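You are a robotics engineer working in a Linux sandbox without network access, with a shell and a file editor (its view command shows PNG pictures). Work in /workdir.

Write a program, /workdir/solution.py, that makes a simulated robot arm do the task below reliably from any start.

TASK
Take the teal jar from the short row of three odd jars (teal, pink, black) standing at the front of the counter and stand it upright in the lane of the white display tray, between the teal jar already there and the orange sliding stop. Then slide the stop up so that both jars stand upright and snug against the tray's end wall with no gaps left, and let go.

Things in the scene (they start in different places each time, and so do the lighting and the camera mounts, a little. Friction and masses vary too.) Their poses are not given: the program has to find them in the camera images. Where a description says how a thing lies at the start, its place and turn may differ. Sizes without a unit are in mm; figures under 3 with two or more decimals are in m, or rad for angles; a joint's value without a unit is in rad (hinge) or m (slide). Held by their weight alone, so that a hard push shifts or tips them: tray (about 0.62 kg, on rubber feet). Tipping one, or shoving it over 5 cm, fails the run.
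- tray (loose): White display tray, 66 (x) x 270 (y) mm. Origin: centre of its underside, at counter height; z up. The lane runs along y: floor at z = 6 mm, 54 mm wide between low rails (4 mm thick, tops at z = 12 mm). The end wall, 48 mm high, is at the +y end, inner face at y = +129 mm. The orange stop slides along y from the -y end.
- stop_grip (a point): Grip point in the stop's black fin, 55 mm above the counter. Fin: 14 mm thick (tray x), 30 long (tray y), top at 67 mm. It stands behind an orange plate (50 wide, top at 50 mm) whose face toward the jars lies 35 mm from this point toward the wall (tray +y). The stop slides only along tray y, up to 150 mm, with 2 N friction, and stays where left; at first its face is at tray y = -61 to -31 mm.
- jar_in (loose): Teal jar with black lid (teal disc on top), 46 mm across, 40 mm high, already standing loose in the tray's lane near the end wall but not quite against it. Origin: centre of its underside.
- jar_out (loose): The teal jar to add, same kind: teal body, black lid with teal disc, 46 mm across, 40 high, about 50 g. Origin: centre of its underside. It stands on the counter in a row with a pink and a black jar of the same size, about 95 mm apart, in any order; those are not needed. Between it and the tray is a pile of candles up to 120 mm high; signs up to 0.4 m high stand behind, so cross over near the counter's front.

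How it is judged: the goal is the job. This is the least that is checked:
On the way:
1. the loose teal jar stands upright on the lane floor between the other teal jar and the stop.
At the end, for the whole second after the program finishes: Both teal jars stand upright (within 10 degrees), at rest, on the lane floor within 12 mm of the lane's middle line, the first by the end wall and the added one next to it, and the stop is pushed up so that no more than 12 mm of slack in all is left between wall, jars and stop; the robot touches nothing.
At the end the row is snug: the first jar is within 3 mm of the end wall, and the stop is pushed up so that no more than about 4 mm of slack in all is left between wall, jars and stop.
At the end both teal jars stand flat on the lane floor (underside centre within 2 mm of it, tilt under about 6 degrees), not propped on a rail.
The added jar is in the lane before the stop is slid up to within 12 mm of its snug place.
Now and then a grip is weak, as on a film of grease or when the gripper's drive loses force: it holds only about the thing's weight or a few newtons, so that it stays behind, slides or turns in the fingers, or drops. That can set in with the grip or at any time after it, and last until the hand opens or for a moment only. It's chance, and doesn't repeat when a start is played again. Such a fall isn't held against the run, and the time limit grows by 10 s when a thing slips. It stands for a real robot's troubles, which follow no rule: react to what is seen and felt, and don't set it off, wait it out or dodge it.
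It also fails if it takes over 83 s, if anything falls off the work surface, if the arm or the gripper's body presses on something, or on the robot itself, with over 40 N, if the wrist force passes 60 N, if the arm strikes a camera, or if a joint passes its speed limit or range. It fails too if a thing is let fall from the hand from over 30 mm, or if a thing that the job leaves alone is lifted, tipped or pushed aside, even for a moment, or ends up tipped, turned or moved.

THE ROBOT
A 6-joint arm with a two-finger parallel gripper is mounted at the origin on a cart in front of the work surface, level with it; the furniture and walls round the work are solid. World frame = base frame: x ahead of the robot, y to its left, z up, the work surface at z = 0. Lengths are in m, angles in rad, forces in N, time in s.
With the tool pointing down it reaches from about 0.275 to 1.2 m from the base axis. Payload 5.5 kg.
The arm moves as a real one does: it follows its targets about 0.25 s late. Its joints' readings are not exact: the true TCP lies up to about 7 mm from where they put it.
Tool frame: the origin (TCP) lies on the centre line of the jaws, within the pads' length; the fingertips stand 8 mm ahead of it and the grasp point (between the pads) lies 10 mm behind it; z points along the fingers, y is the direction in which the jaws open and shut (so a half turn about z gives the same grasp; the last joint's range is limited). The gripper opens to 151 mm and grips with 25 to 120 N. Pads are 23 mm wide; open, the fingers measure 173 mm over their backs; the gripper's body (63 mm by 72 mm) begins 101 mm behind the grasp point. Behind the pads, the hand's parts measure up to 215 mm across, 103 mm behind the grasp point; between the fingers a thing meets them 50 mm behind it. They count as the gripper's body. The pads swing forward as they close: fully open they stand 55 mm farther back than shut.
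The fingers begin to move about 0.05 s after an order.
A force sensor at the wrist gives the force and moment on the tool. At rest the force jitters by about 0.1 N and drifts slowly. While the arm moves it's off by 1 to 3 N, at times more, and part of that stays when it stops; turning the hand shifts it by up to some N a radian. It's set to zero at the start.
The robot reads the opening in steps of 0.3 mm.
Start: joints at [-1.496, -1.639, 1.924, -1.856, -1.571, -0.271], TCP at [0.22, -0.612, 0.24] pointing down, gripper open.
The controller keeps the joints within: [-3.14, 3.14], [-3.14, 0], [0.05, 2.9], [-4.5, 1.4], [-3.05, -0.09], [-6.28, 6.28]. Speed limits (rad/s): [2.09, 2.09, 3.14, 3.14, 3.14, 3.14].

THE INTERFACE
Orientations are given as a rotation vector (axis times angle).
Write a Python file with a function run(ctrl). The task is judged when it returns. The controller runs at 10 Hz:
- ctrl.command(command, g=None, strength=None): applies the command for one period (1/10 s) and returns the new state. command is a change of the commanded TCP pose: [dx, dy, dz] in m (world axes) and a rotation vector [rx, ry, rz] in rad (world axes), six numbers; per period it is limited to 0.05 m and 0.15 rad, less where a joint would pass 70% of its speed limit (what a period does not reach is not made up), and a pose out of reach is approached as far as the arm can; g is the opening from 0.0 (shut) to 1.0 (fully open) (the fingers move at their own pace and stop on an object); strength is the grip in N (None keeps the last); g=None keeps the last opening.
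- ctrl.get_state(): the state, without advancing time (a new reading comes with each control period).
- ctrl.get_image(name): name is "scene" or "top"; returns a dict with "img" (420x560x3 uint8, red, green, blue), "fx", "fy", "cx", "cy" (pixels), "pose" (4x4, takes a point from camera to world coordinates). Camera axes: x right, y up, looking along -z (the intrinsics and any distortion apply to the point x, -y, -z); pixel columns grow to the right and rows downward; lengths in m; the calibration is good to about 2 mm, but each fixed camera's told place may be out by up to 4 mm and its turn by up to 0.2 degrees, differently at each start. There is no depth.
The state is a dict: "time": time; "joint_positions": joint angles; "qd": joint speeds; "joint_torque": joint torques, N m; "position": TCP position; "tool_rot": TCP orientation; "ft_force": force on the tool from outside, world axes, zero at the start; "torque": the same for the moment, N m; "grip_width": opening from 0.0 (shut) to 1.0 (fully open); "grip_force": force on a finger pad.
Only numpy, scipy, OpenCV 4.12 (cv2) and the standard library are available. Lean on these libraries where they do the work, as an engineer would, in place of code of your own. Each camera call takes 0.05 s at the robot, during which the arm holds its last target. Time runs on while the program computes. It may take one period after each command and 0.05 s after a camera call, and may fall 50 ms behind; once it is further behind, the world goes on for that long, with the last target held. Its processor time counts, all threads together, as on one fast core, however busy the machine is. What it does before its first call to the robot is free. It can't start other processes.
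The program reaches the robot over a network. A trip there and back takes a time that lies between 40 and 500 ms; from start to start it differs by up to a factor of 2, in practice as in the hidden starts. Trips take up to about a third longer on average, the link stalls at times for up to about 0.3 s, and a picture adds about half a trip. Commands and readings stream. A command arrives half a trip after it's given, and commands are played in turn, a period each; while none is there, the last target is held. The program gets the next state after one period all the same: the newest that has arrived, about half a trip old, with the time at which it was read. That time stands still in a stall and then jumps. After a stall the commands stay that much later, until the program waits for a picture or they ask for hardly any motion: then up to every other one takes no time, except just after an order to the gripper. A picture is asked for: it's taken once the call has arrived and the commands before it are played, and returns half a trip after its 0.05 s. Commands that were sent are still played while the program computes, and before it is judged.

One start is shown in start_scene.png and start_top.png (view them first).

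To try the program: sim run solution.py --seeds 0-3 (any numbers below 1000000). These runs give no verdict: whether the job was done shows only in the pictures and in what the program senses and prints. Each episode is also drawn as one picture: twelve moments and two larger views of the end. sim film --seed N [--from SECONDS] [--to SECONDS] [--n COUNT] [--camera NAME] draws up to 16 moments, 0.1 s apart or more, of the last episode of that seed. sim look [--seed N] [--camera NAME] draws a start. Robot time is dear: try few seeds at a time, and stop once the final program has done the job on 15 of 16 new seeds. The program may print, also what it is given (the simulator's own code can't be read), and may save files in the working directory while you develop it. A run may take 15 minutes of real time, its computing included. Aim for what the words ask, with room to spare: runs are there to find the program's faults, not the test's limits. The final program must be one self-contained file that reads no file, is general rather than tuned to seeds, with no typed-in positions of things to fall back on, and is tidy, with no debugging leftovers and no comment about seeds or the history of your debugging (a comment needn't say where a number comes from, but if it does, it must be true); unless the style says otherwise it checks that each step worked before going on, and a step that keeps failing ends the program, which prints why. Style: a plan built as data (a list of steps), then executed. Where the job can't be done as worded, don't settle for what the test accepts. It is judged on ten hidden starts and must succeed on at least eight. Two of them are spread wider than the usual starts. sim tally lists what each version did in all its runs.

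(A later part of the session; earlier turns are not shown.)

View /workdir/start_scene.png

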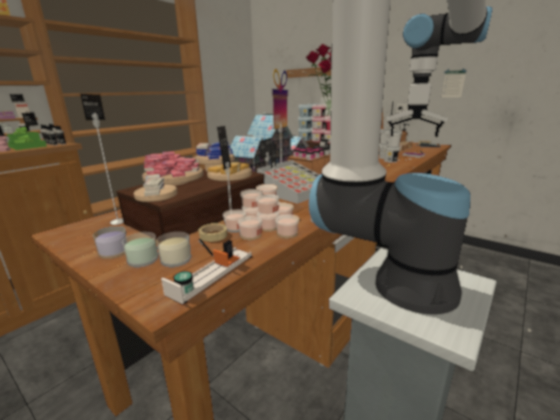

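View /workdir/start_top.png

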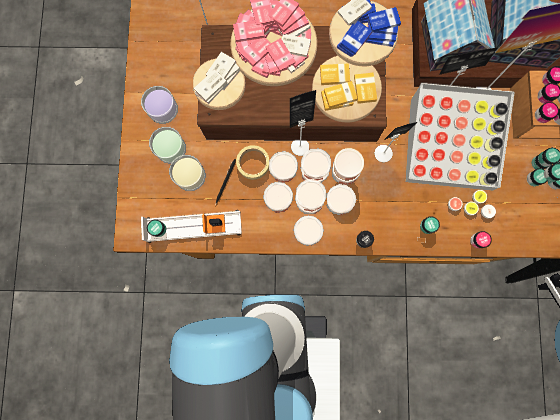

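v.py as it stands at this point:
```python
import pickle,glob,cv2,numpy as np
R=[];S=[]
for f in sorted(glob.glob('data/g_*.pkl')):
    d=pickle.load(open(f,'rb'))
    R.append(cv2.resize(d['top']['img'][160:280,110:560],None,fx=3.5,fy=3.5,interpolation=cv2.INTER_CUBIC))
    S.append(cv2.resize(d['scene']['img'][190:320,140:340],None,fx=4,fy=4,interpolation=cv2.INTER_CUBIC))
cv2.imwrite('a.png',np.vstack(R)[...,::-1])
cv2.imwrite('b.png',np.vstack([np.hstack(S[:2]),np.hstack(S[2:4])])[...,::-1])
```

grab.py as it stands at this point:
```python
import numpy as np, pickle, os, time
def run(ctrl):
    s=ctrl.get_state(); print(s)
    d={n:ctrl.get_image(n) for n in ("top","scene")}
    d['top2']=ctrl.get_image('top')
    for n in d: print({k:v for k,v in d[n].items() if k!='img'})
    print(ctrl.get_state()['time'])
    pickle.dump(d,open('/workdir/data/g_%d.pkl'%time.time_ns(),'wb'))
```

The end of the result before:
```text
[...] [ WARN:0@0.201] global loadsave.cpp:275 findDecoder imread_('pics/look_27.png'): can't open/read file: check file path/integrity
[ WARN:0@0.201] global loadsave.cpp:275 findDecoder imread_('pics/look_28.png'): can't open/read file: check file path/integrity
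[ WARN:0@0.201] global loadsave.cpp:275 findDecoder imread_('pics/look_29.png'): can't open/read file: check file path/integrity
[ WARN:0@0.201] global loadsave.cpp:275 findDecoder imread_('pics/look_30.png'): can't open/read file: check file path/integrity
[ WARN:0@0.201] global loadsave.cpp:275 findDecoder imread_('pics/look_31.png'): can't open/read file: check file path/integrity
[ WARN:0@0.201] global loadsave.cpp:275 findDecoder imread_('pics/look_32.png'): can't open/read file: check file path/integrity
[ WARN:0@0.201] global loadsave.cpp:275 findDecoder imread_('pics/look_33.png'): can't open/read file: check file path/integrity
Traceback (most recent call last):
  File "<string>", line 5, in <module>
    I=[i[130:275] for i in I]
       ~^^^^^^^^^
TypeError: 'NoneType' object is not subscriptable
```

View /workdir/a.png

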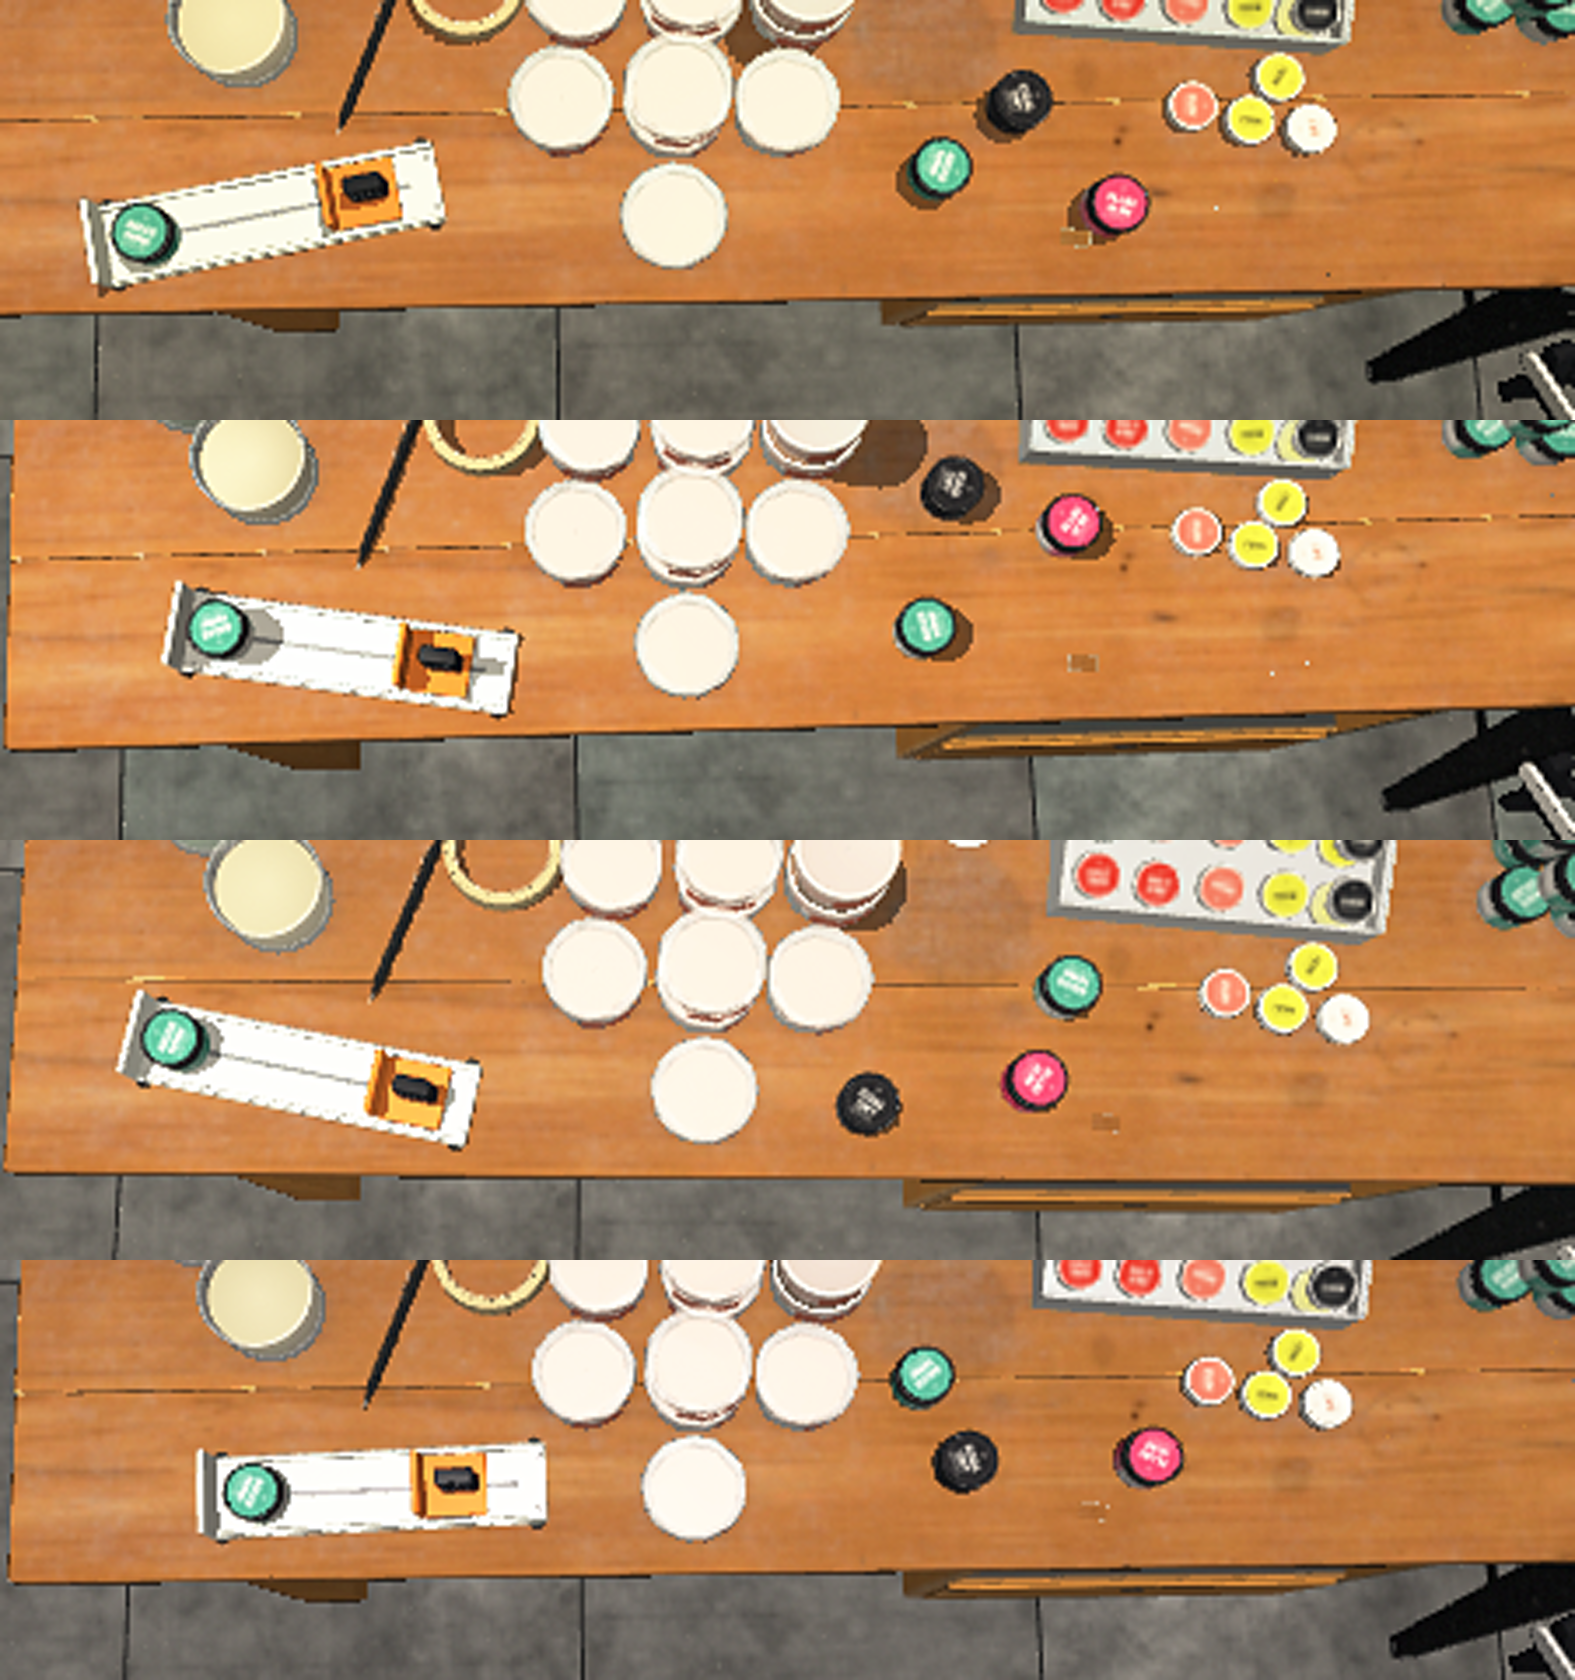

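```bash
cd /workdir; python3 -c "
import cv2,numpy as np
I=[cv2.imread(f'pics/look_{s}.png') for s in range(2,26)]
I=[i[130:275] for i in I]
cv2.imwrite('a.png',np.vstack([np.hstack(I[k:k+3]) for k in range(0,24,3)]))"
```

View /workdir/a.png

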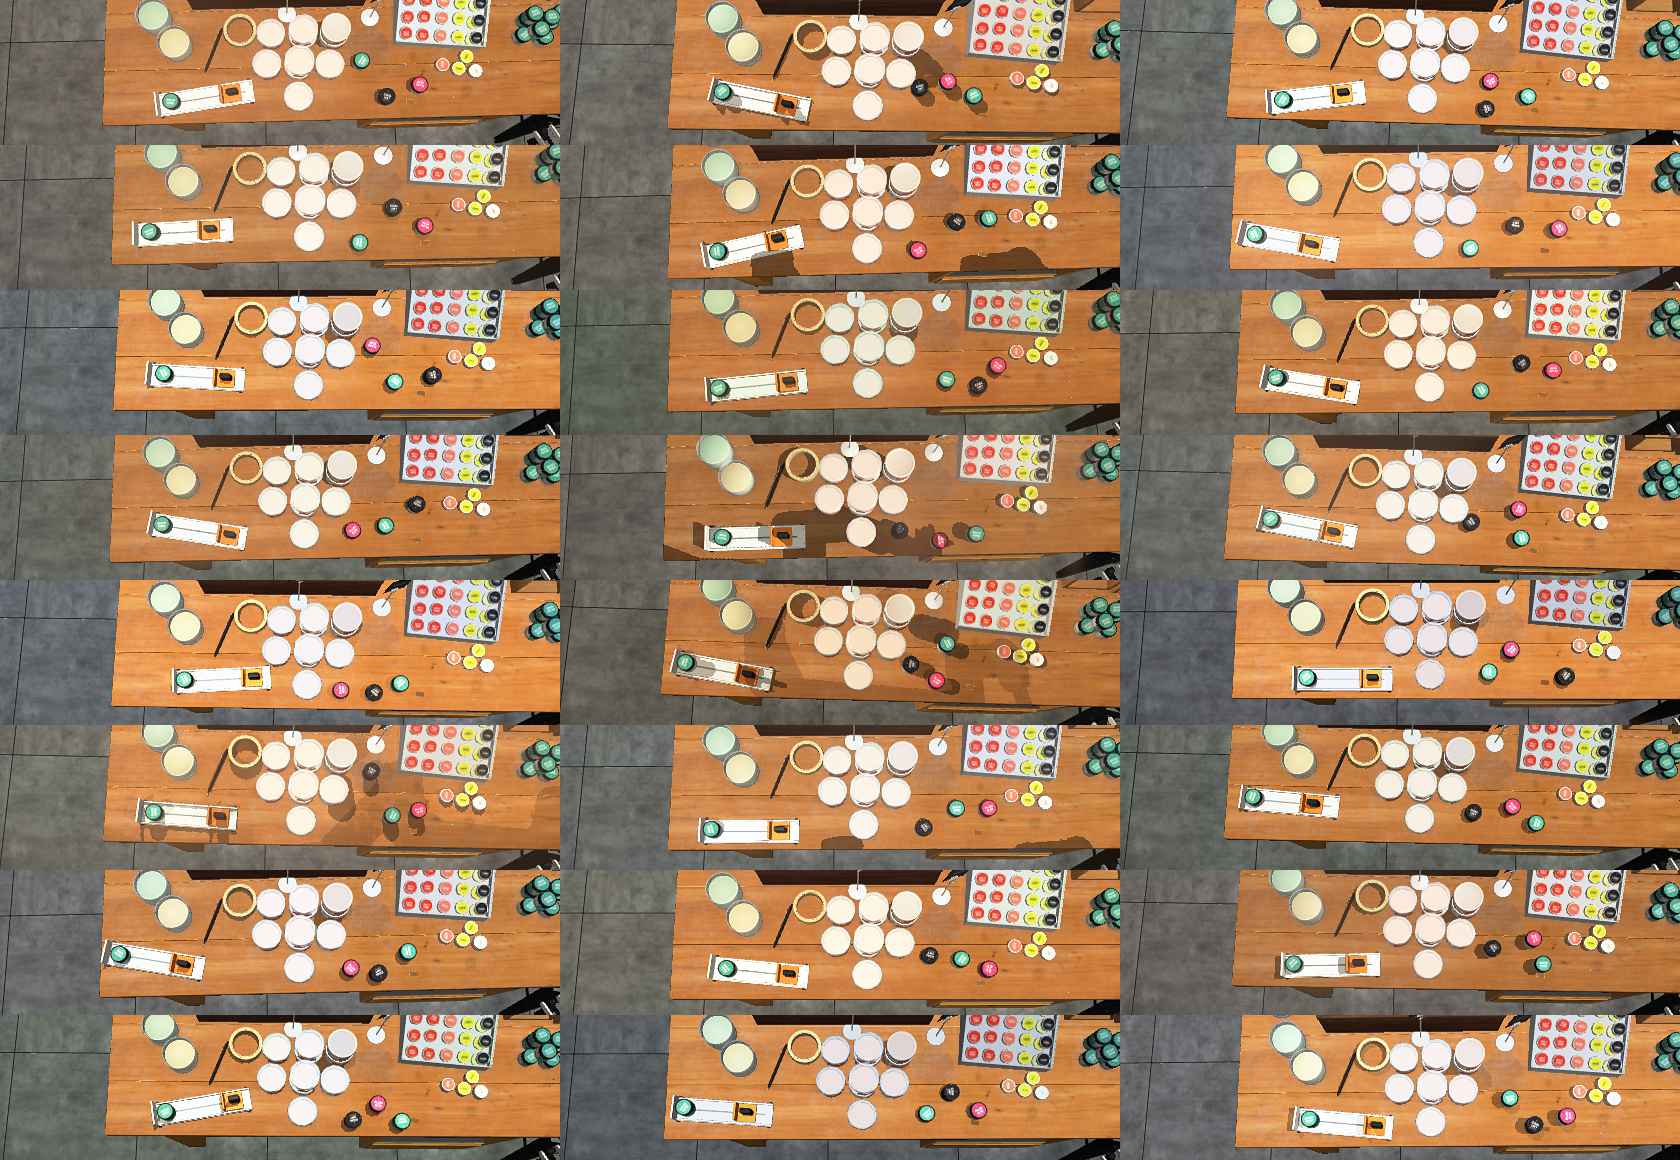

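```bash
cd /workdir; rm data/*; cat > grab.py <<'E'
import pickle,time
def run(ctrl):
    d={n:ctrl.get_image(n) for n in ("top","scene")}
    k=time.time_ns()
    pickle.dump(d,open('/workdir/data/g_%d.pkl'%k,'wb')); print("KEY",k)
E
sim run grab.py --seeds 10-33 > o.txt; python3 - <<'E'
import re,os
t=open('o.txt').read()
for s,k in re.findall(r'seed (\d+):.*?KEY (\d+)',t,re.S): os.rename(f'data/g_{k}.pkl',f'data/s{s}.pkl')
E
ls data
cat > v.py <<'E'
import pickle,glob,cv2,numpy as np
def proj(c,P):
    q=(P-c['pose'][:3,3])@c['pose'][:3,:3]
    return np.stack([c['cx']+c['fx']*q[...,0]/-q[...,2],c['cy']+c['fy']*q[...,1]/q[...,2]],-1)
def rect(c,z,x0=.62,x1=.26,y0=.55,y1=-.6,r=.0007):
    X,Y=np.meshgrid(np.arange(x0,x1,-r),np.arange(y0,y1,-r),indexing='ij')
    uv=proj(c,np.stack([X,Y,X*0+z],-1)).astype('f4')
    return cv2.remap(c['img'],uv[...,0],uv[...,1],cv2.INTER_CUBIC)
if __name__=='__main__':
    R=[]
    for s in (20,23,25):
        d=pickle.load(open(f'data/s{s}.pkl','rb'))
        R.append(rect(d['top'],.04))
    cv2.imwrite('a.png',np.vstack(R)[...,::-1])
    R=[]
    for s in (16,20,23,25):
        d=pickle.load(open(f'data/s{s}.pkl','rb'))
        R.append(cv2.resize(d['top']['img'][200:255,100:260],None,fx=8,fy=8,interpolation=cv2.INTER_NEAREST))
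    cv2.imwrite('b.png',np.vstack(R)[...,::-1])
E
python3 v.py
```

View /workdir/a.png

View /workdir/b.png

```text
s10.pkl
s11.pkl
s12.pkl
s13.pkl
s14.pkl
s15.pkl
s16.pkl
s17.pkl
s18.pkl
s19.pkl
s20.pkl
s21.pkl
s22.pkl
s23.pkl
s24.pkl
s25.pkl
s26.pkl
s27.pkl
s28.pkl
s29.pkl
s30.pkl
s31.pkl
s32.pkl
s33.pkl
```

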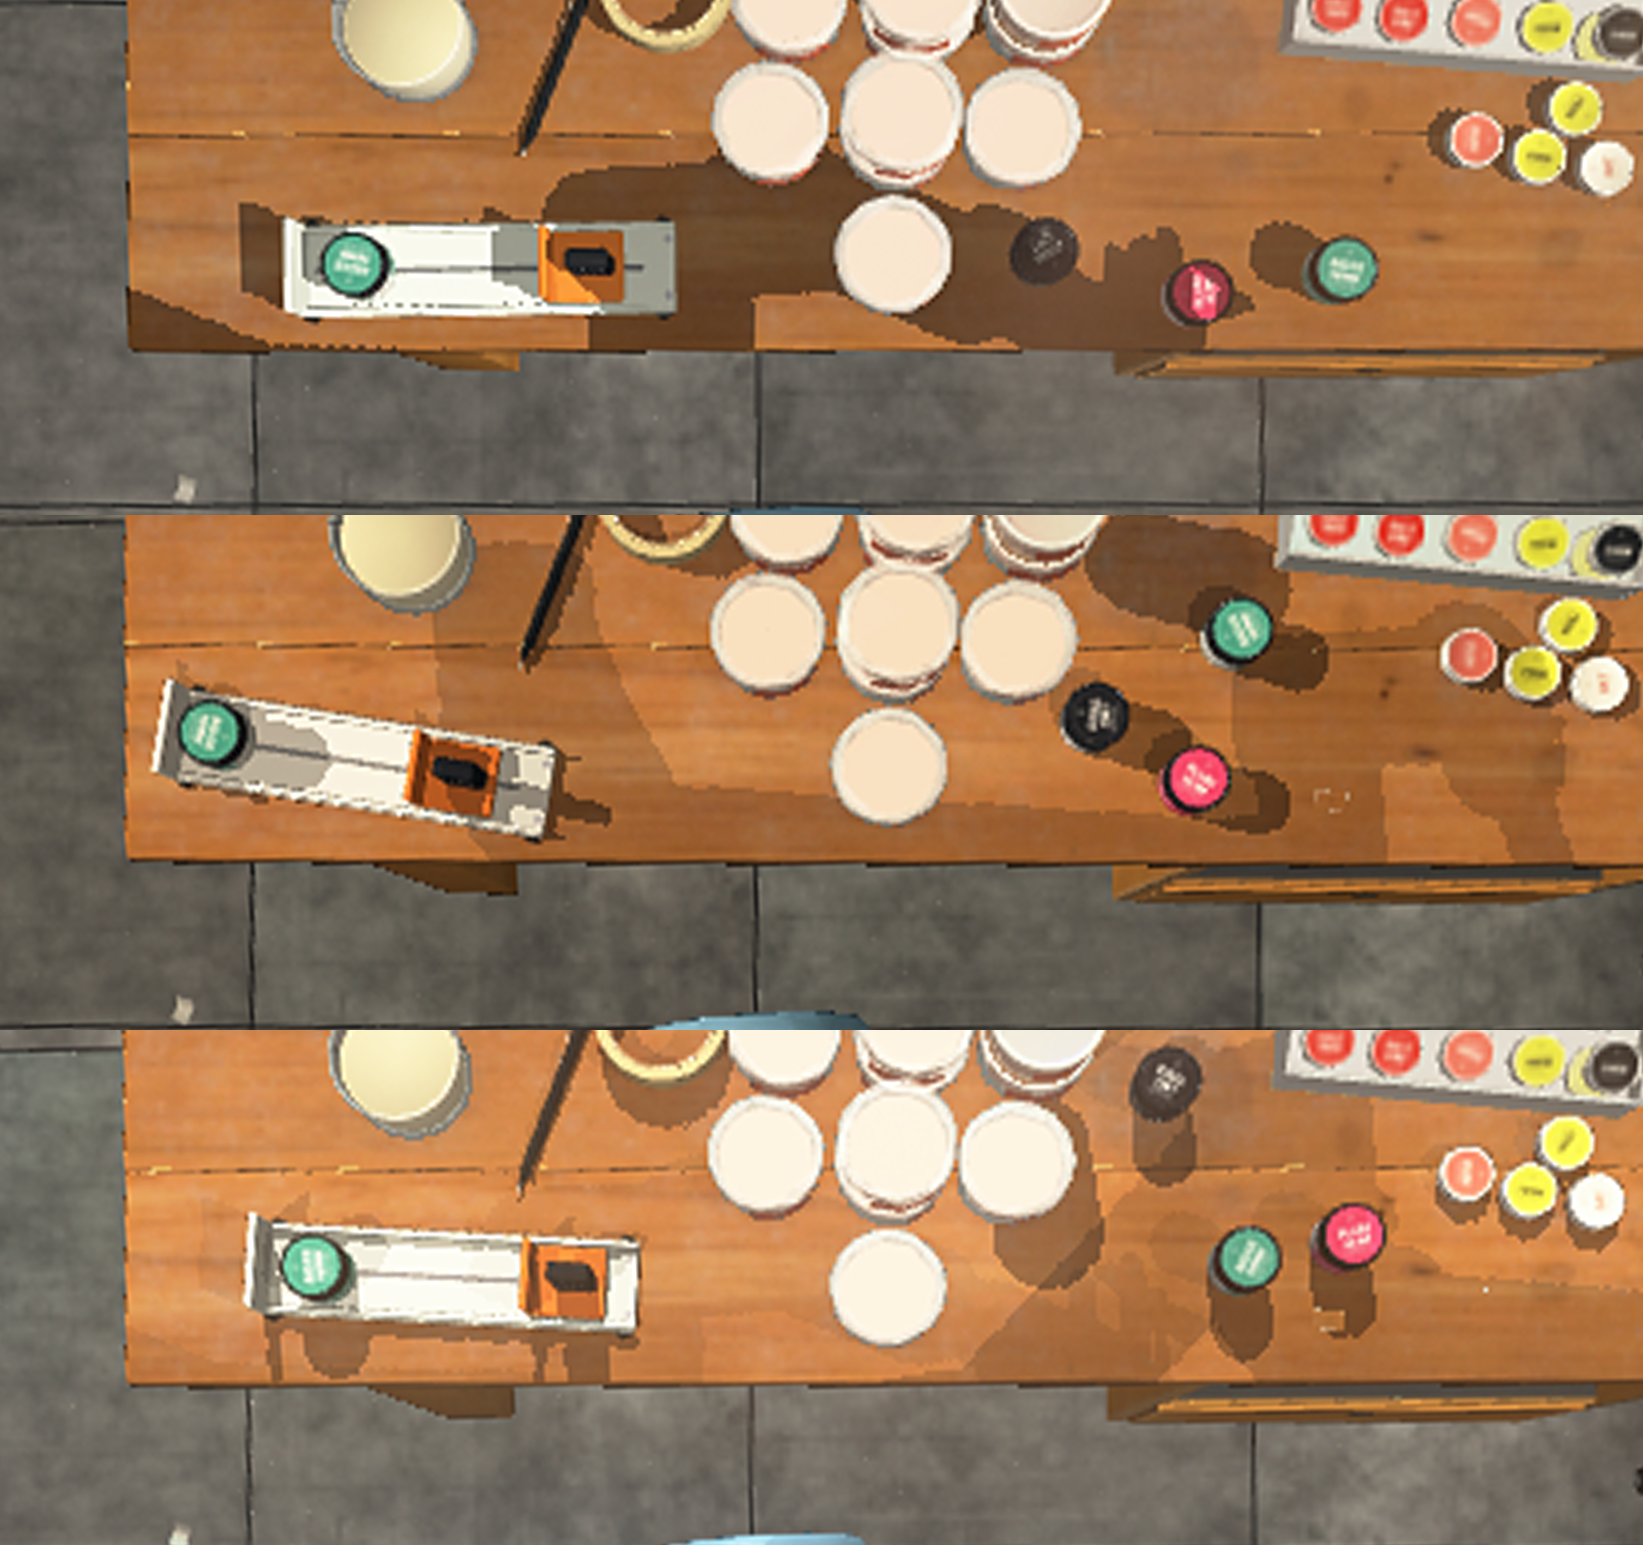

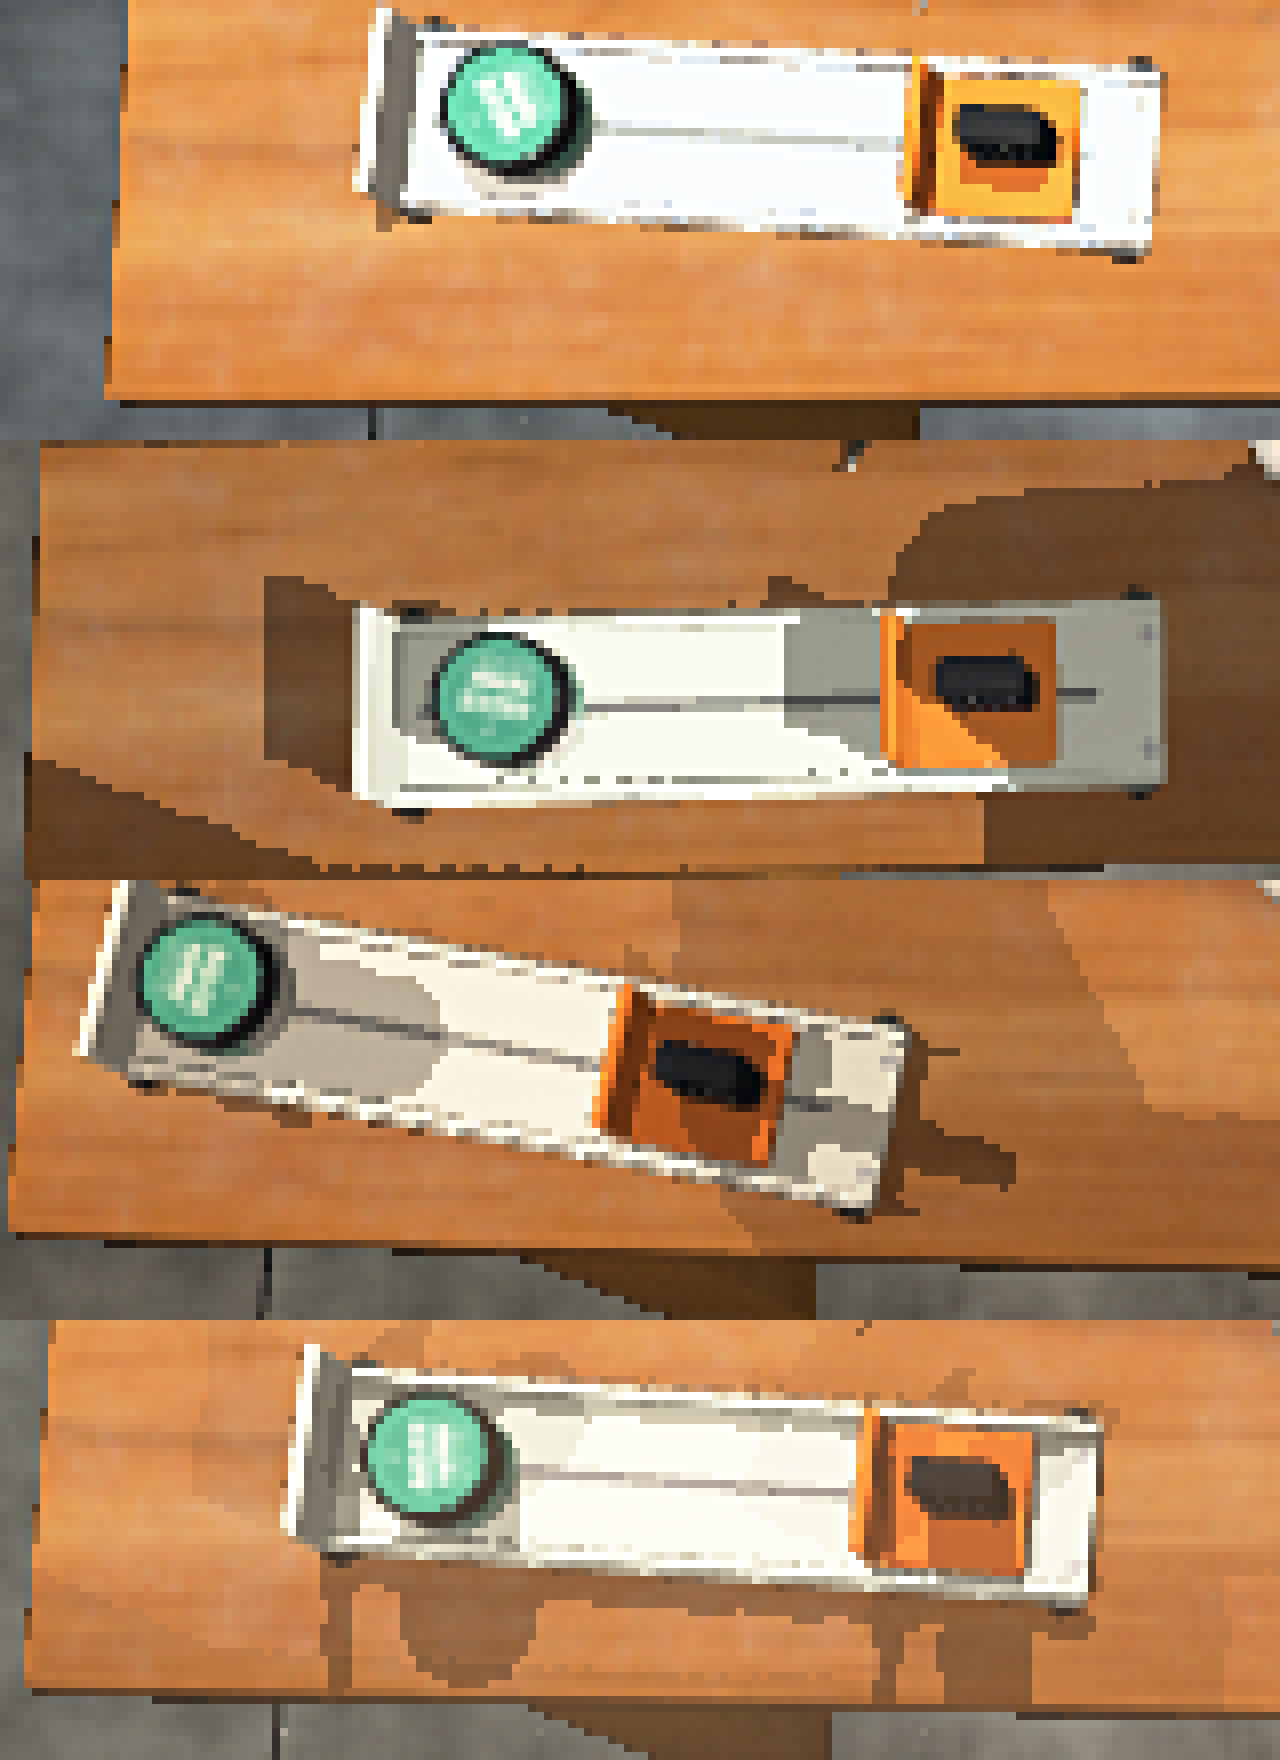

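```bash
cd /workdir; cat > kin.py <<'E'
import numpy as np
from scipy.spatial.transform import Rotation as Rot
from scipy.optimize import least_squares
D=[.1807,0,0,.17415,.11985,.11655];A=[0,-.6127,-.57155,0,0,0];AL=[np.pi/2,0,0,np.pi/2,-np.pi/2,0]
def frames(q):
    T=np.diag([-1.,-1,1,1]);o=[T]
    for t,d,a,al in zip(q,D,A,AL):
        c,s,ca,sa=np.cos(t),np.sin(t),np.cos(al),np.sin(al)
        T=T@np.array([[c,-s*ca,s*sa,a*c],[s,c*ca,-c*sa,a*s],[0,sa,ca,d],[0,0,0,1]]);o.append(T)
    return o
q0=np.array([-1.496,-1.6387,1.9242,-1.8563,-1.5708,-.271])
F=frames(q0)[-1]
Tt=np.eye(4);Tt[:3,:3]=Rot.from_rotvec([-2.5705,1.8061,0]).as_matrix();Tt[:3,3]=[.2203,-.6115,.24]
TOOL=np.linalg.inv(F)@Tt
def ik(p,R,q=None):
    q=np.array([0,-1.8,2.4,-2.1,-1.57,0]) if q is None else q
    def f(q):
        T=frames(q)[-1]@TOOL
        return np.r_[T[:3,3]-p,.3*Rot.from_matrix(T[:3,:3]@R.T).as_rotvec()]
    return least_squares(f,q).x
def ori(jaw,lean=0):
    y=np.array([np.cos(jaw),np.sin(jaw),0]);z=np.array([0,0,-1.])
    R=np.c_[np.cross(y,z),y,z]
    return Rot.from_rotvec(y*lean).as_matrix()@R
def caps(q):
    f=frames(q);P=[t[:3,3] for t in f];n=f[1][:3,2]
    n=n*np.sign(n@(P[4]-P[3]));T=f[-1]@TOOL
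    return [(P[1]+.176*n,P[2]+.176*n,.06),(P[2]+.24*n,P[2]-.02*n,.07),(P[2]+.039*n,P[3]+.039*n,.045),(P[3]-.02*n,P[4],.047),(P[4]-.05*f[4][:3,2],P[5],.047),(P[5]-.05*f[5][:3,2],P[6],.047),(P[6],T[:3,3]-.111*T[:3,2],.038)]
def clear(q,a,b):
    pts=a+np.linspace(0,1,300)[:,None]*(b-a);o=[]
    for u,v,r in caps(q):
        t=np.clip((pts-u)@(v-u)/((v-u)@(v-u)),0,1)
        o.append(np.linalg.norm(pts-u-t[:,None]*(v-u),axis=1).min()-r)
    return np.round(np.array(o)*1000)
if __name__=='__main__':
    print(TOOL.round(4))
    cam=np.array([.27,-.015,1.37])
    for p in ([.38,.2,.06],[.38,.3,.06],[.38,-.2,.06],[.46,-.38,.06],[.37,-.06,.1]):
        for jaw,lean in ((180,0),(180,15),(180,30),(180,-15),(180,-30),(90,25),(90,-25)):
            p=np.array(p);R=ori(np.radians(jaw),np.radians(lean));q=ik(p,R)
            print(p,jaw,lean,(-R[:,2]).round(2),q.round(2),clear(q,p,cam))
E
python3 kin.py
```

```text
[[-0.000e+00  1.000e+00 -0.000e+00  0.000e+00]
 [-1.000e+00 -0.000e+00  0.000e+00  5.000e-04]
 [ 0.000e+00  0.000e+00  1.000e+00  2.745e-01]
 [ 0.000e+00  0.000e+00  0.000e+00  1.000e+00]]
[0.38 0.2  0.06] 180 0 [-0. -0.  1.] [ 0.07 -1.92  2.48 -2.13 -1.57  1.64] [320. 465.  64.  35.  14.   2. -18.]
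[0.38 0.2  0.06] 180 15 [0.   0.26 0.97] [ 0.3  -1.79  2.41 -2.11 -1.82  1.88] [361. 389.  -4.  -8.  99.  68.   9.]
[0.38 0.2  0.06] 180 30 [0.   0.5  0.87] [ 0.48 -1.63  2.32 -2.   -2.03  2.11] [377. 289.  34. -12. 165. 127.  33.]
[0.38 0.2  0.06] 180 -15 [-0.   -0.26  0.97] [-0.21 -2.01  2.54 -2.05 -1.31  1.36] [273. 487. 137.  38. -16. -11. -24.]
[0.38 0.2  0.06] 180 -30 [-0.   -0.5   0.87] [-0.47 -2.01  2.58 -1.88 -1.11  1.05] [230. 439. 195.  62.  60.  53.   2.]
[0.38 0.2  0.06] 90 25 [ 0.42 -0.    0.91] [ 0.05 -1.61  2.22 -1.75 -1.55 -3.1 ] [302. 274.  21.  46.  30.  94.  19.]
[0.38 0.2  0.06] 90 -25 [-0.42  0.    0.91] [ 0.11 -2.17  2.77 -2.61 -1.62  3.25] [329. 606. 205. 194. 101.  57.   4.]
[0.38 0.3  0.06] 180 0 [-0. -0.  1.] [ 0.3  -1.8   2.41 -2.18 -1.57  1.87] [370. 405.  35.  13.  31.  20. -11.]
[0.38 0.3  0.06] 180 15 [0.   0.26 0.97] [ 0.49 -1.66  2.29 -2.08 -1.8   2.08] [389. 320. -24. -44. 107.  85.  16.]
[0.38 0.3  0.06] 180 30 [0.   0.5  0.87] [ 0.63 -1.51  2.18 -1.91 -1.99  2.27] [334. 226.  41.  34. 167. 142.  39.]
[0.38 0.3  0.06] 180 -15 [-0.   -0.26  0.97] [ 0.06 -1.9   2.5  -2.19 -1.31  1.64] [329. 455. 123.  42. -34. -23. -28.]
[0.38 0.3  0.06] 180 -30 [-0.   -0.5   0.87] [-0.19 -1.95  2.58 -2.1  -1.06  1.35] [287. 446. 196.  75.  55.  34.  -5.]
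[0.38 0.3  0.06] 90 25 [ 0.42 -0.    0.91] [ 0.22 -1.54  2.15 -1.76 -1.48 -2.94] [280. 244.  18.  58.  35. 100.  22.]
[0.38 0.3  0.06] 90 -25 [-0.42  0.    0.91] [ 0.46 -1.91  2.66 -2.72 -1.76  3.56] [398. 471. 155. 153. 113.  66.   7.]
[ 0.38 -0.2   0.06] 180 0 [-0. -0.  1.] [-0.9  -1.92  2.48 -2.13 -1.57  0.67] [308. 413. 109.   9. -38.  -2. -20.]
[ 0.38 -0.2   0.06] 180 15 [0.   0.26 0.97] [-0.71 -1.96  2.58 -2.36 -1.77  0.84] [340. 467. 104.  80.  10.  -7. -22.]
[ 0.38 -0.2   0.06] 180 30 [0.   0.5  0.87] [-0.49 -1.89  2.65 -2.6  -2.03  1.02] [378. 446. 118. 115. 102.  57.   4.]
[ 0.38 -0.2   0.06] 180 -15 [-0.   -0.26  0.97] [-1.04 -1.81  2.38 -1.92 -1.44  0.52] [284. 315. 141.  16.   4.  63.   6.]
[ 0.38 -0.2   0.06] 180 -30 [-0.   -0.5   0.87] [-1.13 -1.65  2.28 -1.72 -1.36  0.39] [216. 197. 166. 108.  74. 123.  31.]
[ 0.38 -0.2   0.06] 90 25 [ 0.42 -0.    0.91] [-0.66 -1.6   2.23 -1.85 -1.83 -3.75] [272. 258.  17.  31.  36.  93.  19.]
[ 0.38 -0.2   0.06] 90 -25 [-0.42  0.    0.91] [-1.39 -2.29  2.72 -2.09 -1.14  1.77] [228. 506. 248. 124.  96.  55.   3.]
[ 0.46 -0.38  0.06] 180 0 [-0. -0.  1.] [-0.99 -1.58  2.22 -2.21 -1.57  0.58] [273. 262. 103. -34. -34.  36.  -5.]
[ 0.46 -0.38  0.06] 180 15 [0.   0.26 0.97] [-0.88 -1.63  2.35 -2.5  -1.74  0.68] [321. 311.  81.  35.  -7.  -9. -23.]
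[ 0.46 -0.38  0.06] 180 30 [0.   0.5  0.87] [-0.74 -1.59  2.47 -2.82 -1.95  0.76] [322. 308. 107. 103.  63.  30.  -7.]
[ 0.46 -0.38  0.06] 180 -15 [-0.   -0.26  0.97] [-1.07 -1.48  2.08 -1.95 -1.45  0.48] [200. 185. 141.  61.  26.  97.  20.]
[ 0.46 -0.38  0.06] 180 -30 [-0.   -0.5   0.87] [-1.14 -1.34  1.94 -1.69 -1.36  0.38] [121.  97. 165. 155. 123. 151.  42.]
[ 0.46 -0.38  0.06] 90 25 [ 0.42 -0.    0.91] [-0.79 -1.36  1.97 -1.86 -1.87 -3.88] [183. 169.  20.  68.  62. 115.  28.]
[ 0.46 -0.38  0.06] 90 -25 [-0.42  0.    0.91] [-1.28 -1.72  2.47 -2.45 -1.15  1.89] [301. 278. 234. 102.  91.  59.   5.]
[ 0.37 -0.06  0.1 ] 180 0 [-0. -0.  1.] [-0.64 -2.12  2.5  -1.95 -1.57  0.93] [264. 527. 109.  39. -40. -23. -28.]
[ 0.37 -0.06  0.1 ] 180 15 [0.   0.26 0.97] [-0.38 -2.09  2.54 -2.11 -1.81  1.18] [310. 548.  87.  77.  45.  18. -12.]
[ 0.37 -0.06  0.1 ] 180 30 [0.   0.5  0.87] [-0.11 -1.98  2.56 -2.21 -2.09  1.45] [354. 496.  78.  66. 138.  83.  15.]
[ 0.37 -0.06  0.1 ] 180 -15 [-0.   -0.26  0.97] [-0.86 -2.04  2.45 -1.78 -1.4   0.7 ] [227. 445. 142.   6.   5.  36.  -4.]
[ 0.37 -0.06  0.1 ] 180 -30 [-0.   -0.5   0.87] [-1.   -1.9   2.39 -1.61 -1.3   0.51] [203. 328. 174.  75.  49. 100.  21.]
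[ 0.37 -0.06  0.1 ] 90 25 [ 0.42 -0.    0.91] [-0.44 -1.73  2.25 -1.69 -1.75 -3.55] [299. 326.  19.  26.  30.  88.  17.]
[ 0.37 -0.06  0.1 ] 90 -25 [-0.42  0.    0.91] [-1.24 -2.75  2.71 -1.68 -1.16  1.93] [167. 656. 264. 156.  91.  50.   1.]
```

```bash
cd /workdir; cat > p_head.py <<'E'
"""Add a teal jar to the display tray and slide the stop up snug.

The top camera finds the jars, the tray and the stop. The lane leaves only 4 mm of play on each
side, less than the errors of camera and arm together, so the held jar is shown to the same camera
just above the lane and is set down by the offset seen there. Touch ends the set-down and the push,
and a picture checks each of them. The plan is the list PLAN at the end of the file.
"""
from collections import namedtuple
from dataclasses import dataclass, replace

import cv2
import numpy as np
from scipy import ndimage
from scipy.optimize import least_squares
from scipy.spatial.transform import Rotation

cv2.setNumThreads(1)

# Sizes of the things, in m. Tray coordinates: x across the lane, y toward the end wall.
JAR_R, JAR_H, DISC_R = 0.023, 0.040, 0.0195
TRAY_HALF_X, TRAY_HALF_Y = 0.033, 0.135
FLOOR_Z, RAIL_Z, LANE_HALF = 0.006, 0.012, 0.027
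WALL_Y, WALL_Z = 0.129, 0.048
FIN_FRONT, FIN_BACK, FIN_Z = 0.020, 0.050, 0.067  # the fin's ends, behind the stop's face
SNUG_Y = WALL_Y - 4 * JAR_R                       # the stop's face when no slack is left
UP = np.array([0.0, 0.0, 1.0])


class StepFailed(Exception):
    """A step did not do what it should."""


def heading(angle):
    """Level unit vector(s) at the given angle from world x."""
    return np.stack([np.cos(angle), np.sin(angle), np.zeros_like(angle)], axis=-1)


def wrap(angle, period=2 * np.pi):
    return (angle + period / 2) % period - period / 2


E
cat > p_vis.py <<'E'
# ---------------------------------------------------------------- seeing

class Picture:
    """A camera image that is read by world coordinates."""

    def __init__(self, shot):
        self.rgb = shot["img"].astype(np.float32)
        self.rot, self.eye = shot["pose"][:3, :3], shot["pose"][:3, 3]
        self.focal = np.array([shot["fx"], -shot["fy"]])
        self.centre = np.array([shot["cx"], shot["cy"]])
        red, green, blue = np.moveaxis(self.rgb + 1, -1, 0)
        self.red, self.green, self.blue = red, green, blue
        # Colour ratios hold in shadow as in light.
        self.teal = (green > 1.25 * red + 8) & (green > blue) & (blue > 0.55 * green)
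        self.wood = (red > 1.22 * green) & (green > 1.15 * blue) & (green > 0.45 * red)
        self.pale = (blue > 0.62 * red) & (red > 0.8 * green) & (green > 75)

    def pixel(self, points):
        local = (points - self.eye) @ self.rot
        return self.centre + self.focal * local[..., :2] / -local[..., 2:]

    def point(self, pixel, z):
        """The point at height z that is seen at this pixel."""
        return self.at_height(self.eye + self.rot @ np.r_[(pixel - self.centre) / self.focal, -1], z)

    def at_height(self, point, z):
        """The point at height z on the line of sight through `point`."""
        return self.eye + (point - self.eye) * (z - self.eye[2]) / (point[2] - self.eye[2])

    def read(self, layer, points):
        uv = self.pixel(points)
        return ndimage.map_coordinates(layer, [uv[..., 1], uv[..., 0]], np.float32, order=1,
                                       mode="nearest")

    def edges(self, layer, points, outward, reach):
        """Steepest fall of `layer` within `reach` of each point along `outward`: (offset, fall)."""
        step = 0.00025
        offsets = np.arange(-reach, reach + step / 2, step)
        outward = np.broadcast_to(outward, points.shape)
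        profile = self.read(layer, points[:, None] + offsets[:, None] * outward[:, None])
        fall = -ndimage.gaussian_filter1d(profile, 5, order=1, mode="nearest") * 0.004 / step
        return offsets[fall.argmax(axis=1)], fall.max(axis=1)


def fit_disc(pic, guess, tilt=Rotation.identity()):
    """Centre of the teal lid disc near `guess`, in the plane through it; None if it is no disc."""
    rays = tilt.apply(heading(np.linspace(0, 2 * np.pi, 48, endpoint=False)))
    plane = tilt.apply(np.eye(3)[:2])
    centre = np.array(guess, float)
    for reach in (0.008, 0.005, 0.004):
        offset, fall = pic.edges(pic.green, centre + DISC_R * rays, rays, reach)
        inside = pic.read(pic.teal, centre + (DISC_R + offset - 0.003)[:, None] * rays)
        good = (fall > 25) & (inside > 0.5)
        if good.sum() < 20:
            return None
        rim = ((DISC_R + offset)[:, None] * rays)[good] @ plane.T
        fit = least_squares(lambda c: (np.linalg.norm(rim - c, axis=1) - DISC_R) / 0.0007,
                            np.zeros(2), loss="cauchy", x_scale=0.001)
        centre += fit.x @ plane
    return centre if (np.abs(fit.fun) < 2).sum() >= 22 else None


def teal_blobs(pic):
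    """Pixel centres of the teal patches."""
    count, _, stats, centres = cv2.connectedComponentsWithStats(pic.teal.astype(np.uint8))
    return [centres[k] for k in range(1, count) if stats[k, cv2.CC_STAT_AREA] >= 12]


def teal_lids(pic, z):
    """Centres of the level teal lids, taken to be at height z."""
    lids = []
    for blob in teal_blobs(pic):
        lid = fit_disc(pic, pic.point(blob, z))
        if lid is not None and all(np.linalg.norm(lid - other) > JAR_R for other in lids):
            lids.append(lid)
    return lids


@dataclass(frozen=True)
class Tray:
    origin: np.ndarray
    angle: float  # of the lane, toward the wall

    @property
    def along(self):
        return heading(self.angle)

    @property
    def across(self):
        return heading(self.angle - np.pi / 2)

    def world(self, x, y, z):
        local = np.stack(np.broadcast_arrays(x, y, z), axis=-1)
        return self.origin + local @ np.array([self.across, self.along, UP])

    def local(self, point):
        return np.array([self.across, self.along, UP]) @ (point - self.origin)


def guess_tray(pic, lids):
    """Rough tray pose: the teal lid from which a pale strip runs off between wood."""
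    angles = np.radians(np.arange(0, 360, 2.0))
    back = np.r_[0.035:0.115:0.01, 0.2:0.225:0.01]

    def share(layer, lid, sides):
        foot = lid * [1, 1, 0] + FLOOR_Z * UP
        points = (foot - back[:, None, None, None] * heading(angles)
                  + np.array(sides)[:, None, None] * heading(angles - np.pi / 2))
        return pic.read(layer, points).mean(axis=(0, 1))

    scores = np.array([share(pic.pale, lid, [-0.024, -0.01, 0.01, 0.024])
                       * share(pic.wood, lid, [-0.046, -0.04, 0.04, 0.046]) for lid in lids])
    if not lids or scores.max() < 0.35:
        raise StepFailed("no tray with a teal jar in it is in sight")
    scores = ndimage.gaussian_filter1d(scores, 1, axis=1, mode="wrap")
    k, a = np.unravel_index(scores.argmax(), scores.shape)
    return Tray(lids[k] * [1, 1, 0] - (WALL_Y - JAR_R - 0.008) * heading(angles[a]), angles[a])


def fit_tray(pic, tray):
    """Refine the tray pose on its two long edges and its two ends."""
    ys, xs = np.linspace(-0.11, 0.105, 44), np.linspace(-0.022, 0.022, 11)
    sides = np.repeat([-1.0, 1.0], len(ys))
    ys = np.tile(ys, 2)
    layer = pic.blue + 100 * np.minimum(pic.blue / pic.red, 0.8) * ~pic.wood
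    for reach in (0.012, 0.005, 0.004):
        offset, fall = pic.edges(layer, tray.world(sides * TRAY_HALF_X, ys, FLOOR_Z / 2),
                                 sides[:, None] * tray.across, reach)
        weight = (fall > 25) / 0.0007
        fit = least_squares(lambda p: weight * (offset - sides * (p[0] - p[1] * ys) - p[2]),
                            np.zeros(3), loss="soft_l1", x_scale=0.001)
        tray = Tray(tray.origin + fit.x[0] * tray.across, tray.angle + fit.x[1])
        wall, _ = pic.edges(pic.blue, tray.world(xs, TRAY_HALF_Y, WALL_Z), tray.along, 1.5 * reach)
        tail, _ = pic.edges(layer, tray.world(xs, -TRAY_HALF_Y, FLOOR_Z / 2), -tray.along, 1.5 * reach)
        wall, tail = np.median(wall), np.median(tail)
        tray = replace(tray, origin=tray.origin + (wall - tail) / 2 * tray.along)
    on_edge = ((weight > 0) & (np.abs(fit.fun) < 2)).mean()
    DBG.update(on=on_edge,w=fit.x[2]*1e3,l=(wall+tail)*1e3)
    if on_edge < 0.6 or abs(fit.x[2]) > 0.003 or abs(wall + tail) > 0.006:
        raise StepFailed("the tray's outline does not fit the picture")
    return tray


def find_stop(pic, tray):
    """Tray y of the stop's face, from the front edge of the black fin on the orange slider."""
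    faces = np.arange(-0.075, 0.1, 0.001)[:, None]
    behind = np.linspace(FIN_FRONT + 0.004, FIN_BACK - 0.004, 6)
    fin = pic.read(pic.red, tray.world(0.0, faces - behind, FIN_Z)).mean(axis=1)
    orange = (pic.red - pic.blue) / (pic.red + pic.blue + 20)
    slider = np.mean([pic.read(orange, tray.world(x, faces - behind, 0.016)).mean(axis=1)
                      for x in (-0.018, 0.018)], axis=0)
    score = slider - fin / 255
    DBG.update(sc=score.max())
    if score.max() < 0.1:
        raise StepFailed("the stop is not in sight")
    face = faces[score.argmax(), 0]
    edge = tray.world(np.linspace(-0.003, 0.003, 5), face - FIN_FRONT, FIN_Z)
    offset, _ = pic.edges(pic.red, edge, -tray.along, 0.007)
    return face - np.median(offset)

DBG={}
E
cat p_head.py p_vis.py > vis.py; cat > t.py <<'E'
from vis import *
import pickle,time
R=[]
for s in range(10,34):
    d=pickle.load(open(f'data/s{s}.pkl','rb'));t0=time.process_time()
    pic=Picture(d['top']);L=teal_lids(pic,.046)
    try:
        g=guess_tray(pic,L);t=fit_tray(pic,g);f=find_stop(pic,t)
    except StepFailed as e: print(s,e,DBG,L);continue
    dt=time.process_time()-t0
    # checks: centre line, plate edge, disc radius
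    xs=np.arange(-.006,.006,.0001)
    pr=pic.read(pic.green,t.world(xs[:,None],np.linspace(f+.02,.06,30),.006)).mean(1);w=np.clip(np.median(pr)-pr,0,None)
    pl=np.median(pic.edges(pic.blue,t.world(np.linspace(-.02,.02,9),f,.05),-t.along,.006)[0])
    j=min(L,key=lambda l:np.linalg.norm(t.local(l)))
    rays=heading(np.linspace(0,6.28,48));rr=np.median(pic.edges(pic.green,j+DISC_R*rays,rays,.004)[0])
    print(s,'%.2fs'%dt,t.origin[:2].round(3),'%.0f'%np.degrees(t.angle),'face %.1f plate %.1f line %.1f r %.1f'%(f*1e3,-pl*1e3,(w@xs)/w.sum()*1e3,rr*1e3),(t.local(j)[:2]*1e3).round(1),{k:round(float(v),2) for k,v in DBG.items()},[l[:2].round(2).tolist() for l in L if l is not j])
E
python3 t.py
```

```text
10 0.07s [0.451 0.191] 98 face -43.0 plate 1.0 line -0.1 r -0.2 [ 0.7 91.3] {'on': 0.99, 'w': -0.29, 'l': -0.75, 'sc': 0.17} [[0.62, -0.76], [0.54, -0.25]]
11 0.10s [0.454 0.222] 79 face -45.7 plate 1.0 line -0.1 r 0.0 [ -1.6 100.2] {'on': 1.0, 'w': -0.18, 'l': -1.0, 'sc': 0.47} [[0.66, -0.75], [0.6, -0.71], [0.61, -0.77], [0.47, -0.36]]
12 0.07s [0.444 0.227] 98 face -44.0 plate 0.5 line -0.2 r -0.2 [-1.1 89. ] {'on': 0.95, 'w': -0.11, 'l': -1.25, 'sc': 0.27} [[0.65, -0.8], [0.46, -0.36]]
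13 0.05s [0.469 0.274] 92 face -44.0 plate 1.2 line -0.1 r -0.2 [ 1.5 87.7] {'on': 0.98, 'w': 0.06, 'l': -1.5, 'sc': 0.16} [[0.67, -0.75], [0.6, -0.72], [0.43, -0.21]]
14 0.04s [0.46  0.244] 102 face -37.0 plate -0.3 line -0.1 r 0.0 [ 1.3 92.6] {'on': 0.95, 'w': -0.09, 'l': -0.75, 'sc': 0.38} [[0.6, -0.71], [0.52, -0.4]]
15 the stop is not in sight {'on': np.float64(1.0), 'w': np.float64(-0.17047561417358423), 'l': np.float64(-0.49999999999999), 'sc': np.float32(0.06516495)} [array([ 0.66370587, -0.74928385,  0.046     ]), array([ 0.60257703, -0.71096655,  0.046     ]), array([ 0.61828363, -0.76200048,  0.046     ]), array([0.46970796, 0.40037026, 0.046     ]), array([ 0.42686843, -0.17895803,  0.046     ])]
16 0.04s [0.47 0.24] 87 face -51.5 plate -0.5 line -0.3 r -0.2 [-0.1 86.1] {'on': 0.94, 'w': -0.02, 'l': -0.75, 'sc': 0.32} [[0.6, -0.72], [0.45, -0.31]]
17 0.07s [0.444 0.231] 95 face -54.0 plate -0.3 line -0.4 r -0.2 [-0.8 99.3] {'on': 0.81, 'w': -0.67, 'l': -1.5, 'sc': 0.21} [[0.66, -0.75], [0.61, -0.76], [0.6, -0.71], [0.45, -0.28]]
18 0.06s [0.458 0.265] 80 face -45.0 plate 2.5 line -0.0 r -0.2 [ 1.9 94.4] {'on': 0.99, 'w': -0.2, 'l': -2.0, 'sc': 0.36} [[0.66, -0.75], [0.6, -0.71], [0.62, -0.76], [0.43, -0.21]]
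19 0.07s [0.463 0.231] 80 face -59.2 plate 1.2 line 0.0 r -0.2 [-0.9 97.1] {'on': 1.0, 'w': -0.22, 'l': -1.75, 'sc': 0.19} [[0.62, -0.76], [0.65, -0.79], [0.61, -0.71], [0.46, -0.29]]
20 0.08s [0.436 0.214] 91 face -42.5 plate 0.7 line 0.2 r -0.2 [ 0.  87.8] {'on': 1.0, 'w': 0.12, 'l': 0.0, 'sc': 0.42} [[0.66, -0.76], [0.65, -0.81], [0.62, -0.77], [0.6, -0.72], [0.43, -0.39]]
21 0.05s [0.476 0.248] 81 face -43.0 plate 3.5 line -0.2 r 0.3 [1.000e-01 1.024e+02] {'on': 0.94, 'w': -0.07, 'l': 0.0, 'sc': 0.12} [[0.66, -0.8], [0.46, -0.34]]
22 0.06s [0.458 0.164] 93 face -55.5 plate 0.7 line 0.0 r 0.0 [ -0.4 102.2] {'on': 0.98, 'w': -0.05, 'l': -0.5, 'sc': 0.19} [[0.66, -0.76], [0.6, -0.72], [0.62, -0.77], [0.45, -0.33]]
23 0.05s [0.451 0.304] 81 face -43.0 plate 1.5 line -0.1 r -0.1 [ 0.5 99.3] {'on': 1.0, 'w': -0.33, 'l': -0.5, 'sc': 0.51} [[0.65, -0.8], [0.54, -0.32]]
24 0.05s [0.429 0.173] 90 face -46.7 plate -0.0 line -0.4 r 0.0 [-0.2 95.1] {'on': 0.99, 'w': -0.59, 'l': -0.5, 'sc': 0.25} [[0.66, -0.74], [0.6, -0.71], [0.45, -0.22]]
25 0.07s [0.452 0.242] 87 face -57.2 plate 0.5 line -0.2 r -0.2 [-2.2 88.5] {'on': 0.98, 'w': -0.08, 'l': -2.0, 'sc': 0.22} [[0.66, -0.75], [0.65, -0.8], [0.62, -0.77], [0.6, -0.71], [0.46, -0.32]]
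26 0.05s [0.428 0.248] 90 face -55.0 plate 1.5 line -0.5 r 0.0 [  1.2 100.6] {'on': 1.0, 'w': -0.47, 'l': -0.5, 'sc': 0.15} [[0.66, -0.75], [0.48, -0.32]]
27 0.05s [0.487 0.291] 86 face -35.2 plate 2.0 line -0.2 r -0.1 [ 1.3 98.4] {'on': 0.84, 'w': -0.21, 'l': -1.75, 'sc': 0.45} [[0.67, -0.76], [0.66, -0.8], [0.44, -0.39]]
28 0.05s [0.476 0.33 ] 79 face -53.5 plate 2.0 line -0.1 r -0.2 [-2.2 90.7] {'on': 1.0, 'w': -0.15, 'l': -1.0, 'sc': 0.4} [[0.65, -0.79], [0.48, -0.36]]
29 0.05s [0.45  0.228] 85 face -51.7 plate 0.5 line 0.2 r -0.4 [-1.5 86.2] {'on': 1.0, 'w': -0.2, 'l': -1.5, 'sc': 0.39} [[0.6, -0.71], [0.48, -0.33]]
30 0.05s [0.437 0.195] 92 face -42.0 plate 0.5 line -0.4 r -0.2 [ 0.4 99.9] {'on': 0.9, 'w': -0.02, 'l': -2.5, 'sc': 0.29} [[0.6, -0.71], [0.45, -0.39]]
31 0.05s [0.466 0.209] 100 face -56.7 plate 1.2 line -0.6 r 0.0 [-2.7 98.5] {'on': 0.77, 'w': -0.25, 'l': -0.5, 'sc': 0.11} [[0.66, -0.8], [0.42, -0.34]]
32 0.05s [0.458 0.321] 86 face -36.2 plate 1.7 line -0.1 r 0.0 [  0.5 101.5] {'on': 0.98, 'w': -0.22, 'l': -0.5, 'sc': 0.38} [[0.65, -0.79], [0.45, -0.24]]
33 0.06s [0.445 0.171] 84 face -58.0 plate -0.3 line -0.1 r -0.1 [-0.1 92.1] {'on': 1.0, 'w': 0.1, 'l': -0.5, 'sc': 0.39} [[0.66, -0.75], [0.6, -0.71], [0.51, -0.29]]
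```

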